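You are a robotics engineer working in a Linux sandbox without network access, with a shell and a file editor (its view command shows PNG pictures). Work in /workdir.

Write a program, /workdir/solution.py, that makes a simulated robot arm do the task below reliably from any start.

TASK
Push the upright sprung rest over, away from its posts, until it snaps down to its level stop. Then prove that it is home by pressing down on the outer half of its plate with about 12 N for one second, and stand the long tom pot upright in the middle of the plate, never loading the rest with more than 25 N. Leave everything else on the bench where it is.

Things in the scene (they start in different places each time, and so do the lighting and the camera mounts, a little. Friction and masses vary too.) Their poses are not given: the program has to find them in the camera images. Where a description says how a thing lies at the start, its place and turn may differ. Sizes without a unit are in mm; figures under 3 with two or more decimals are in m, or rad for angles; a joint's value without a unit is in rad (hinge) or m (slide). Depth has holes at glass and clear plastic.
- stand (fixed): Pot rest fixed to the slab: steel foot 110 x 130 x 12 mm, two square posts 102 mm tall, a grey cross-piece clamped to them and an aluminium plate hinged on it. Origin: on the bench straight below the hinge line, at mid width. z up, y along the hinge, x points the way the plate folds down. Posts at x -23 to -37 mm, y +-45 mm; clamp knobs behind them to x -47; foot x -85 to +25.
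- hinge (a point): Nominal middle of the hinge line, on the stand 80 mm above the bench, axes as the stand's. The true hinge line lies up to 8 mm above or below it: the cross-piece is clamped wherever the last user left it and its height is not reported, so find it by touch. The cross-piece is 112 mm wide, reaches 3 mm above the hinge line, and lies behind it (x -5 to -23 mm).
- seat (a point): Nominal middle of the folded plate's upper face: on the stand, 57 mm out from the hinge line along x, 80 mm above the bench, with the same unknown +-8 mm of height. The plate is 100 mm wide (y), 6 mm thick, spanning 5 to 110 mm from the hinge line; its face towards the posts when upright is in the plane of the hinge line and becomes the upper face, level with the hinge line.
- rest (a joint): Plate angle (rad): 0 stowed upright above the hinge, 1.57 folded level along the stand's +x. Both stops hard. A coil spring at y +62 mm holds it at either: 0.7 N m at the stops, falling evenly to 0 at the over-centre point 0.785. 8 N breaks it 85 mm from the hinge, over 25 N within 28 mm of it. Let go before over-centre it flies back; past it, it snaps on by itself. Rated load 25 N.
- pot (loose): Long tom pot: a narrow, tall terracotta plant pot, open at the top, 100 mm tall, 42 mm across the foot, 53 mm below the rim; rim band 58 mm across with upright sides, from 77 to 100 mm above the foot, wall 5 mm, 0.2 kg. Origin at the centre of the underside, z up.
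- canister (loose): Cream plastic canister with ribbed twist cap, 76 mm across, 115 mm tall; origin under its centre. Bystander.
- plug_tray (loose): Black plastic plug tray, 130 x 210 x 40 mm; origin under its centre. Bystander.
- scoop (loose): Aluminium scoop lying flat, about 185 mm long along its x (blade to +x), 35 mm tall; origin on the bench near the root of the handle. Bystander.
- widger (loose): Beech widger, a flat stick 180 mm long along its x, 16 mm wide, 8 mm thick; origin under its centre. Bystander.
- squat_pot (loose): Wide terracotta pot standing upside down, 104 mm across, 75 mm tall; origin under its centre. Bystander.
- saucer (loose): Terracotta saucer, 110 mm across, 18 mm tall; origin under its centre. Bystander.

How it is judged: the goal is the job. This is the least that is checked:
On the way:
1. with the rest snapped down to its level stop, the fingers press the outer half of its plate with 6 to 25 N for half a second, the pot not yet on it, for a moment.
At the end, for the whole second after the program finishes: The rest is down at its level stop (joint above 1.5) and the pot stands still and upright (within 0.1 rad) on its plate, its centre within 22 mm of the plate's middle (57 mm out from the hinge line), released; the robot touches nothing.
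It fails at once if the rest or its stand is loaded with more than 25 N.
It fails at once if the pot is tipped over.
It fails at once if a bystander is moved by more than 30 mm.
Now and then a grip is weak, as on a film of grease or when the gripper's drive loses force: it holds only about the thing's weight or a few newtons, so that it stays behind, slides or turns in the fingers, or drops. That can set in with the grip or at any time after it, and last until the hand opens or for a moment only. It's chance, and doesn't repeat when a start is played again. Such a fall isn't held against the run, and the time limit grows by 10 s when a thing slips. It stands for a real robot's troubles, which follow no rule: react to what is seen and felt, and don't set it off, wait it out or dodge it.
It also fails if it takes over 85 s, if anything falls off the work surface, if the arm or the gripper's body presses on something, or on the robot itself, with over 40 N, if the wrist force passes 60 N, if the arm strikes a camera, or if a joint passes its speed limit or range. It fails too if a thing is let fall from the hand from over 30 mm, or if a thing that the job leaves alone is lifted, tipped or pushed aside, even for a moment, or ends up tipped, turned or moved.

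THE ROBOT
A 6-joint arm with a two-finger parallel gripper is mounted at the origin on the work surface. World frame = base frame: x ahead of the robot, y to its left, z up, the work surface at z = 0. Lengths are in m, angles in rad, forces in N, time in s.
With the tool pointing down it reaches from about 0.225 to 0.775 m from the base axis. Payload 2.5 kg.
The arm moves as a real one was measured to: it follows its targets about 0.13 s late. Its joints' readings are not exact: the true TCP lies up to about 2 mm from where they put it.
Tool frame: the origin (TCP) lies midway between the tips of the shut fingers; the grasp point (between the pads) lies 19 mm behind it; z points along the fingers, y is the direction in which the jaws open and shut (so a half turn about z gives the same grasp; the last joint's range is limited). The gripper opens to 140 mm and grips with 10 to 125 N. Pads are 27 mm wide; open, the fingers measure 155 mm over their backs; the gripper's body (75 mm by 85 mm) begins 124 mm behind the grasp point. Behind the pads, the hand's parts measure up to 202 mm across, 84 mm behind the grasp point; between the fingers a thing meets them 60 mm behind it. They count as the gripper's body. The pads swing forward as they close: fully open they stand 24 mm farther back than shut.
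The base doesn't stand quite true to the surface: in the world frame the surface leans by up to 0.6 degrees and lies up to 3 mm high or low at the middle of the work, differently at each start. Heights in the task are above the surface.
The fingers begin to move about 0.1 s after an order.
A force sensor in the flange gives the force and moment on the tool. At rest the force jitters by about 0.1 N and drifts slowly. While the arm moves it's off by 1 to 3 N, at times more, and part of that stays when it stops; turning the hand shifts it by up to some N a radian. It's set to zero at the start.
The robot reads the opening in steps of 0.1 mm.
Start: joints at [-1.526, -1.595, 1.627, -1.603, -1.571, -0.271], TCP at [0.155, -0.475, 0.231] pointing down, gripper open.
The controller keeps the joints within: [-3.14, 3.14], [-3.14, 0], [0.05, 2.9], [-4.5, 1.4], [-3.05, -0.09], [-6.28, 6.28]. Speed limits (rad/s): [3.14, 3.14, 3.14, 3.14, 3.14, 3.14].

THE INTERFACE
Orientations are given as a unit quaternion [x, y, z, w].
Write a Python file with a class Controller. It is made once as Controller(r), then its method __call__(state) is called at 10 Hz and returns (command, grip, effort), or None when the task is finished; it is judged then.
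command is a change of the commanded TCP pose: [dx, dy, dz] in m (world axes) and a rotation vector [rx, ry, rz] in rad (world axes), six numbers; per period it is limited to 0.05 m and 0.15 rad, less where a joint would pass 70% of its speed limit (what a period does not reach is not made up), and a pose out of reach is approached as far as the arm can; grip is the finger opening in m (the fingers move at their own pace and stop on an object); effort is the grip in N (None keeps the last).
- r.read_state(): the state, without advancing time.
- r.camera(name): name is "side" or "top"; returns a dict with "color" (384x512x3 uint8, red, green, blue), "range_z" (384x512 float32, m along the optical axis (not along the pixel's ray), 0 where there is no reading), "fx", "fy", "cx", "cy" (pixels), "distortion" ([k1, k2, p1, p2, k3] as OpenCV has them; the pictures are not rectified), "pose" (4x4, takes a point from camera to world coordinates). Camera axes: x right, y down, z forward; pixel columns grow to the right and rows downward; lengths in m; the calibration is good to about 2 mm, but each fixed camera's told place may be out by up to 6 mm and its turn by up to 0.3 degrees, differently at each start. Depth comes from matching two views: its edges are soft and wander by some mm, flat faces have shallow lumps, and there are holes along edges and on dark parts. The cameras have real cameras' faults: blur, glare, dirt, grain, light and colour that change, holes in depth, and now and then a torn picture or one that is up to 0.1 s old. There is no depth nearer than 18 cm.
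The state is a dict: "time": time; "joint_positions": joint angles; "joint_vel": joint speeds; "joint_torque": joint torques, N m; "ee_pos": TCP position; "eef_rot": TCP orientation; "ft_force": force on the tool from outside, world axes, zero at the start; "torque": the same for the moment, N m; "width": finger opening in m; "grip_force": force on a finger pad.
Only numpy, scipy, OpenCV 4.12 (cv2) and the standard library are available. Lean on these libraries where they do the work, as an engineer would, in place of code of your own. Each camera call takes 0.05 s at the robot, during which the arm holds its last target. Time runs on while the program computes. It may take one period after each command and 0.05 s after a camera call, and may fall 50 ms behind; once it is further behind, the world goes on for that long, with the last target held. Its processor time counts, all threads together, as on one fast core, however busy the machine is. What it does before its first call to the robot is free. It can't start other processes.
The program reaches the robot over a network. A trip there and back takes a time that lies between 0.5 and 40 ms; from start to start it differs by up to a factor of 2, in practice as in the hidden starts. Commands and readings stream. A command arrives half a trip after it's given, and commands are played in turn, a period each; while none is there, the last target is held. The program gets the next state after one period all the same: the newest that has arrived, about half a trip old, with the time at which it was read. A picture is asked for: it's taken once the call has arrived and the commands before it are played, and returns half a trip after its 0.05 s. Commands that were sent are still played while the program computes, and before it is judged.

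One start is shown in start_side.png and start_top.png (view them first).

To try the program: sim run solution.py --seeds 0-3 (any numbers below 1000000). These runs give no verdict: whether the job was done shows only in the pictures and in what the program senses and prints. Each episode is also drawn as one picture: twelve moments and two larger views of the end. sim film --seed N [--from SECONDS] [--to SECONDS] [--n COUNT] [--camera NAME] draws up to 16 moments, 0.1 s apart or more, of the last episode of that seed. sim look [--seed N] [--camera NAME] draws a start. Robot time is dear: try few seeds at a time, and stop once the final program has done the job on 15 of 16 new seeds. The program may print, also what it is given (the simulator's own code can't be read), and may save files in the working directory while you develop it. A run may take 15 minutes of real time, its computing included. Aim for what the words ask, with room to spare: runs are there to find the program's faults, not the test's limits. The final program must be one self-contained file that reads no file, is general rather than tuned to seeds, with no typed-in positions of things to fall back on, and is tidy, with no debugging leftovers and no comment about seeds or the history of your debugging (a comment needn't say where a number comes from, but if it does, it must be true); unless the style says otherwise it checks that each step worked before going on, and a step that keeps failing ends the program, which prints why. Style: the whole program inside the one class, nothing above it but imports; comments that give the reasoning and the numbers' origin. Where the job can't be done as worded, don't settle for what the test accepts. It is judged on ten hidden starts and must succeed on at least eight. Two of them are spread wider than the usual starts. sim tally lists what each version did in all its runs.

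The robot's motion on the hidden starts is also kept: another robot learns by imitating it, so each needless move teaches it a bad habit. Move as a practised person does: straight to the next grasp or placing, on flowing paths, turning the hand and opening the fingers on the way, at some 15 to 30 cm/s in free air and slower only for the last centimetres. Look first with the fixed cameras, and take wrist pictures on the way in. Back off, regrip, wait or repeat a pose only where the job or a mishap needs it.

View /workdir/start_side.png

View /workdir/start_top.png

```bash
cd /workdir; ls -la; sim --help; sim run --help; sim look --help; sim film --help; python3 -c "import sys;print(sys.version)"; python3 -c "import matplotlib"; nproc
```

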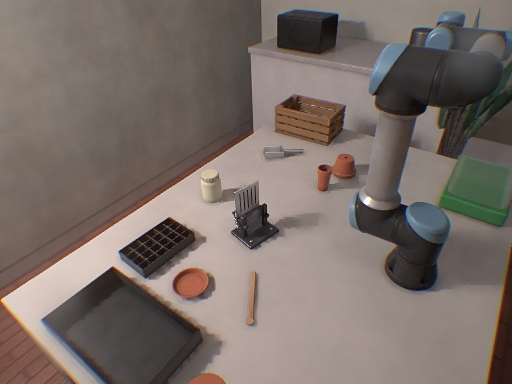

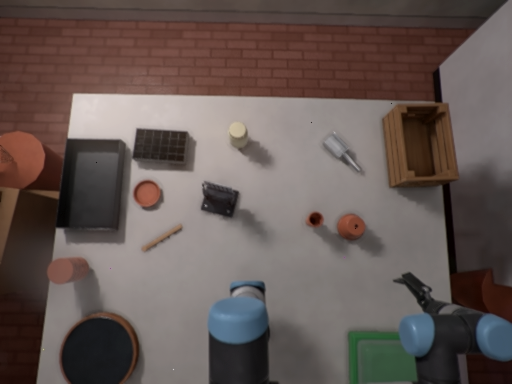

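```text
total 424
drwxr-xr-x  3 agent agent   4096 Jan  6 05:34 .
drwxr-xr-x 23 root  root    4096 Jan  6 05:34 ..
drwxr-xr-x  2 agent agent   4096 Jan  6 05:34 pics
-rw-r--r--  1 agent agent 236309 Jan  1  1970 start_side.png
-rw-r--r--  1 agent agent 183988 Jan  1  1970 start_top.png
usage: sim [-h] {run,look,film,tally} ...

positional arguments:
  {run,look,film,tally}

options:
  -h, --help            show this help message and exit
usage: sim run [-h] [--seeds SEEDS] [--film] program

positional arguments:
  program

options:
  -h, --help     show this help message and exit
  --seeds SEEDS
  --film
usage: sim look [-h] [--seed SEED] [--camera CAMERA]

options:
  -h, --help       show this help message and exit
  --seed SEED
  --camera CAMERA
usage: sim film [-h] [--seed SEED] [--from START] [--to STOP] [--n N]
                [--camera CAMERA]

options:
  -h, --help       show this help message and exit
  --seed SEED
  --from START
  --to STOP
  --n N
  --camera CAMERA
3.13.15 (main, Aug  5 2026, 12:25:43) [GCC 15.3.0]
4
Traceback (most recent call last):
  File "<string>", line 1, in <module>
    import matplotlib
ModuleNotFoundError: No module named 'matplotlib'
```

```bash
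cd /workdir; mkdir -p data; cat > probe.py <<'E'
import numpy as np, pickle, time, os
class Controller:
    def __init__(s, r):
        s.r=r
    def __call__(s, st):
        d={'st':st}
        for n in ('top','side'):
            d[n]=[s.r.camera(n) for _ in range(4)]
        print(st, s.r.read_state()['time'])
        for n in ('top','side'):
            c=d[n][0]; print({k:v for k,v in c.items() if k not in('color','range_z')})
        pickle.dump(d,open('data/%d.pkl'%time.time_ns(),'wb'))
        return None
E
sim run probe.py --seeds 0-5; ls data pics; sim tally
```

```text
seed 0: ran (1.85 s)
  peaks (forces smoothed over 0.04 s; joint_speed as a share of its limit): {'wrist_N': 0.02, 'joint_speed': 0.0}
  printed:
    {'time': 0.0, 'joint_positions': array([-1.526304, -1.5945  ,  1.627212, -1.6035  , -1.5708  , -0.27132 ]), 'joint_vel': array([ 0.00076079, -0.00038962, -0.00058658, -0.00117211, -0.0008224 ,
            0.00010494]), 'joint_torque': array([-6.69290691e-02, -2.23641002e+01, -2.37103908e+01, -2.66784861e+00,
           -5.44806259e-03,  1.06271800e-02]), 'ee_pos': array([ 0.15529165, -0.47527764,  0.23119296]), 'eef_rot': array([ 8.09502541e-01, -5.87116374e-01, -4.02918486e-06, -2.11486562e-06]), 'ft_force': array([0., 0., 0.]), 'torque': array([-3.89479293e-05, -5.48009808e-04,  3.31496832e-04]), 'grip_force': 0.0, 'width': 0.14006} 0.5417
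    {'fx': 312.088, 'fy': 311.704, 'cx': 254.596, 'cy': 193.084, 'distortion': array([-5.351e-02,  6.217e-02,  3.000e-05,  8.800e-04, -2.040e-02]), 'pose': array([[-0.0073033 , -0.98495333,  0.17266614,  0.32593711],
           [-0.9999662 ,  0.00784575,  0.00245936, -0.0062484 ],
           [-0.00377705, -0.17264234, -0.98497734,  1.20683738],
           [ 0.        ,  0.        ,  0.        ,  1.        ]])}
    {'fx': 345.12, 'fy': 344.74666666666667, 'cx': 263.21733333333333, 'cy': 191.98, 'distortion': array([-5.457e-02,  6.415e-02,  2.800e-04, -1.000e-05, -2.073e-02]), 'pose': array([[-0.80527537, -0.36135799,  0.47005529, -0.05499997],
           [-0.5927902 ,  0.47537774, -0.65008906,  0.79822228],
           [ 0.01146106, -0.80214487, -0.59701947,  0.81202782],
           [ 0.        ,  0.        ,  0.        ,  1.        ]])}
seed 1: ran (1.83 s)
  peaks (forces smoothed over 0.04 s; joint_speed as a share of its limit): {'wrist_N': 0.02, 'joint_speed': 0.0}
  printed:
    {'time': 0.0, 'joint_positions': array([-1.526304, -1.5945  ,  1.6272  , -1.603512, -1.5708  , -0.271296]), 'joint_vel': array([-1.97728509e-04,  3.53478465e-05, -5.62310464e-04, -9.85878751e-04,
            1.05274900e-03,  1.34635999e-03]), 'joint_torque': array([  0.22370792, -22.64629449, -23.68175932,  -2.65266978,
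             0.0399284 ,   0.02481635]), 'ee_pos': array([ 0.15529202, -0.47528604,  0.23120006]), 'eef_rot': array([ 8.09495495e-01, -5.87126088e-01,  3.44138392e-06,  7.27614769e-06]), 'ft_force': array([0., 0., 0.]), 'torque': array([0.00635175, 0.00423425, 0.00239341]), 'grip_force': 0.0, 'width': 0.14006} 0.525
    {'fx': 312.088, 'fy': 311.704, 'cx': 254.596, 'cy': 193.084, 'distortion': array([-5.351e-02,  6.217e-02,  3.000e-05,  8.800e-04, -2.040e-02]), 'pose': array([[-1.98945013e-02, -9.84714605e-01,  1.73035706e-01,
             3.18378791e-01],
           [-9.99795363e-01,  2.02288053e-02,  1.68577246e-04,
             1.17136389e-02],
           [-3.66630610e-03, -1.72996943e-01, -9.84915537e-01,
             1.22679843e+00],
           [ 0.00000000e+00,  0.00000000e+00,  0.00000000e+00,
             1.00000000e+00]])}
    {'fx': 345.12, 'fy': 344.74666666666667, 'cx': 263.21733333333333, 'cy': 191.98, 'distortion': array([-5.457e-02,  6.415e-02,  2.800e-04, -1.000e-05, -2.073e-02]), 'pose': array([[-0.82157542, -0.33673593,  0.46002472, -0.04877014],
           [-0.57000415,  0.49997464, -0.65201274,  0.81750841],
           [-0.01044458, -0.79789364, -0.60270776,  0.82339184],
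           [ 0.        ,  0.        ,  0.        ,  1.        ]])}
seed 2: ran (1.92 s)
  peaks (forces smoothed over 0.04 s; joint_speed as a share of its limit): {'wrist_N': 0.01, 'joint_speed': 0.0}
  printed:
    {'time': 0.0, 'joint_positions': array([-1.52628 , -1.5945  ,  1.627212, -1.6035  , -1.570812, -0.271284]), 'joint_vel': array([-0.00065132, -0.00059788,  0.00014225,  0.00142827,  0.00032913,
           -0.00115828]), 'joint_torque': array([-1.32821960e-01, -2.23671839e+01, -2.37146246e+01, -2.67073086e+00,
           -6.82344550e-03, -1.91531534e-02]), 'ee_pos': array([ 0.15529893, -0.4752741 ,  0.23119296]), 'eef_rot': array([ 8.09499018e-01, -5.87121231e-01, -8.72466355e-06,  1.62063685e-06]), 'ft_force': array([0., 0., 0.]), 'torque': array([-9.75064967e-05,  9.22769820e-04,  6.95854679e-04]), 'grip_force': 0.0, 'width': 0.14006} 0.6167
    {'fx': 312.088, 'fy': 311.704, 'cx': 254.596, 'cy': 193.084, 'distortion': array([-5.351e-02,  6.217e-02,  3.000e-05,  8.800e-04, -2.040e-02]), 'pose': array([[ 0.01436039, -0.98385215,  0.17840609,  0.31748811],
           [-0.99968288, -0.01781827, -0.01779481,  0.01946217],
           [ 0.02068635, -0.17809397, -0.98379602,  1.22972228],
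           [ 0.        ,  0.        ,  0.        ,  1.        ]])}
    {'fx': 345.12, 'fy': 344.74666666666667, 'cx': 263.21733333333333, 'cy': 191.98, 'distortion': array([-5.457e-02,  6.415e-02,  2.800e-04, -1.000e-05, -2.073e-02]), 'pose': array([[-0.80873617, -0.352576  ,  0.4707823 , -0.06077885],
           [-0.58816445,  0.48872805, -0.64436594,  0.81514203],
           [-0.00289655, -0.79801946, -0.60262472,  0.84502671],
           [ 0.        ,  0.        ,  0.        ,  1.        ]])}
seed 3: ran (1.87 s)
  peaks (forces smoothed over 0.04 s; joint_speed as a share of its limit): {'wrist_N': 0.04, 'joint_speed': 0.0}
  printed:
    {'time': 0.0, 'joint_positions': array([-1.526292, -1.5945  ,  1.6272  , -1.6035  , -1.570788, -0.271296]), 'joint_vel': array([-0.00051903,  0.00097935,  0.00056752, -0.00042821,  0.00029548,
           -0.00078736]), 'joint_torque': array([-2.63656835e-01, -2.25956360e+01, -2.37084695e+01, -2.63234795e+00,
           -9.57184533e-03, -3.80463349e-03]), 'ee_pos': array([ 0.15530166, -0.47527987,  0.23119886]), 'eef_rot': array([ 8.09499018e-01, -5.87121231e-01,  4.40156239e-06, -1.15465828e-06]), 'ft_force': array([0., 0., 0.]), 'torque': array([-0.00500038,  0.0007832 ,  0.00381191]), 'grip_force': 0.0, 'width': 0.14006} 0.5583
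    {'fx': 312.088, 'fy': 311.704, 'cx': 254.596, 'cy': 193.084, 'distortion': array([-5.351e-02,  6.217e-02,  3.000e-05,  8.800e-04, -2.040e-02]), 'pose': array([[ 0.0232625 , -0.98740758,  0.15647727,  0.32048067],
           [-0.99968484, -0.02149711,  0.01296519,  0.00765986],
           [-0.00943812, -0.15672955, -0.98759646,  1.22724047],
           [ 0.        ,  0.        ,  0.        ,  1.        ]])}
    {'fx': 345.12, 'fy': 344.74666666666667, 'cx': 263.21733333333333, 'cy': 191.98, 'distortion': array([-5.457e-02,  6.415e-02,  2.800e-04, -1.000e-05, -2.073e-02]), 'pose': array([[-8.14370077e-01, -3.30260220e-01,  4.77210189e-01,
            -8.35590867e-02],
           [-5.80345596e-01,  4.62578611e-01, -6.70238777e-01,
             8.24273992e-01],
           [ 6.05979668e-04, -8.22769236e-01, -5.68375244e-01,
             7.99630338e-01],
           [ 0.00000000e+00,  0.00000000e+00,  0.00000000e+00,
             1.00000000e+00]])}
seed 4: ran (1.88 s)
  peaks (forces smoothed over 0.04 s; joint_speed as a share of its limit): {'wrist_N': 0.02, 'joint_speed': 0.0}
  printed:
    {'time': 0.0, 'joint_positions': array([-1.526292, -1.5945  ,  1.6272  , -1.603488, -1.5708  , -0.271296]), 'joint_vel': array([-0.00075559, -0.00016061,  0.00024139, -0.00012637, -0.00025141,
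            0.00047214]), 'joint_torque': array([ 1.81654626e-01, -2.27472421e+01, -2.36989558e+01, -2.64412241e+00,
           -1.52715056e-02, -1.45351473e-02]), 'ee_pos': array([ 0.15529736, -0.47527593,  0.23119766]), 'eef_rot': array([ 8.09499018e-01, -5.87121231e-01, -4.02922293e-06, -2.11479310e-06]), 'ft_force': array([0., 0., 0.]), 'torque': array([ 0.00088703, -0.00165904,  0.00776348]), 'grip_force': 0.0, 'width': 0.14006} 0.575
    {'fx': 312.088, 'fy': 311.704, 'cx': 254.596, 'cy': 193.084, 'distortion': array([-5.351e-02,  6.217e-02,  3.000e-05,  8.800e-04, -2.040e-02]), 'pose': array([[ 1.17407140e-02, -9.84167600e-01,  1.76851039e-01,
             3.16513358e-01],
           [-9.99861315e-01, -9.46569447e-03,  1.37022430e-02,
             1.10565521e-04],
           [-1.18112857e-02, -1.76987386e-01, -9.84142245e-01,
             1.23283853e+00],
           [ 0.00000000e+00,  0.00000000e+00,  0.00000000e+00,
             1.00000000e+00]])}
    {'fx': 345.12, 'fy': 344.74666666666667, 'cx': 263.21733333333333, 'cy': 191.98, 'distortion': array([-5.457e-02,  6.415e-02,  2.800e-04, -1.000e-05, -2.073e-02]), 'pose': array([[-0.82610277, -0.3530159 ,  0.43924252, -0.03501948],
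           [-0.56343585,  0.50400529, -0.65461341,  0.79139195],
           [ 0.00970839, -0.78826293, -0.61526198,  0.83865901],
           [ 0.        ,  0.        ,  0.        ,  1.        ]])}
seed 5: ran (1.9 s)
  peaks (forces smoothed over 0.04 s; joint_speed as a share of its limit): {'wrist_N': 0.02, 'joint_speed': 0.0}
  printed:
    {'time': 0.0, 'joint_positions': array([-1.526292, -1.5945  ,  1.6272  , -1.603512, -1.570788, -0.271308]), 'joint_vel': array([ 7.84378300e-05,  1.17030040e-03, -2.53275842e-04, -1.30893075e-03,
            3.11875335e-04, -6.69848449e-06]), 'joint_torque': array([-1.20807472e-01, -2.23610859e+01, -2.37515098e+01, -2.65131433e+00,
           -3.41292555e-02,  1.23993085e-02]), 'ee_pos': array([ 0.15530185, -0.47528399,  0.23120006]), 'eef_rot': array([ 8.09502541e-01, -5.87116374e-01,  8.13686640e-06,  3.54085062e-06]), 'ft_force': array([0., 0., 0.]), 'torque': array([-0.0074715 , -0.00262781, -0.00063742]), 'grip_force': 0.0, 'width': 0.14006} 0.5917
    {'fx': 312.088, 'fy': 311.704, 'cx': 254.596, 'cy': 193.084, 'distortion': array([-5.351e-02,  6.217e-02,  3.000e-05,  8.800e-04, -2.040e-02]), 'pose': array([[-0.01605439, -0.98557395,  0.16848219,  0.3184008 ],
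           [-0.99983891,  0.01447184, -0.01061677,  0.01243651],
           [ 0.00802536, -0.1686255 , -0.98564752,  1.21555727],
           [ 0.        ,  0.        ,  0.        ,  1.        ]])}
    {'fx': 345.12, 'fy': 344.74666666666667, 'cx': 263.21733333333333, 'cy': 191.98, 'distortion': array([-5.457e-02,  6.415e-02,  2.800e-04, -1.000e-05, -2.073e-02]), 'pose': array([[-0.81907924, -0.32040071,  0.47587035, -0.07239253],
           [-0.57299223,  0.49752517, -0.65126693,  0.8066363 ],
           [-0.02809109, -0.80610923, -0.59109965,  0.8308394 ],
           [ 0.        ,  0.        ,  0.        ,  1.        ]])}
6 run
data:
1799213677202930026.pkl
1799213677218977717.pkl
1799213677825728710.pkl
1799213677892321024.pkl
1799213682284544468.pkl
1799213682571896580.pkl

pics:
version 1, probe.py: 6 runs, on seeds 0-5; peak wrist force 0 N, highest fall 0 mm, largest shift of a thing to be left alone 0 mm
The program as it stands hasn't run.
```

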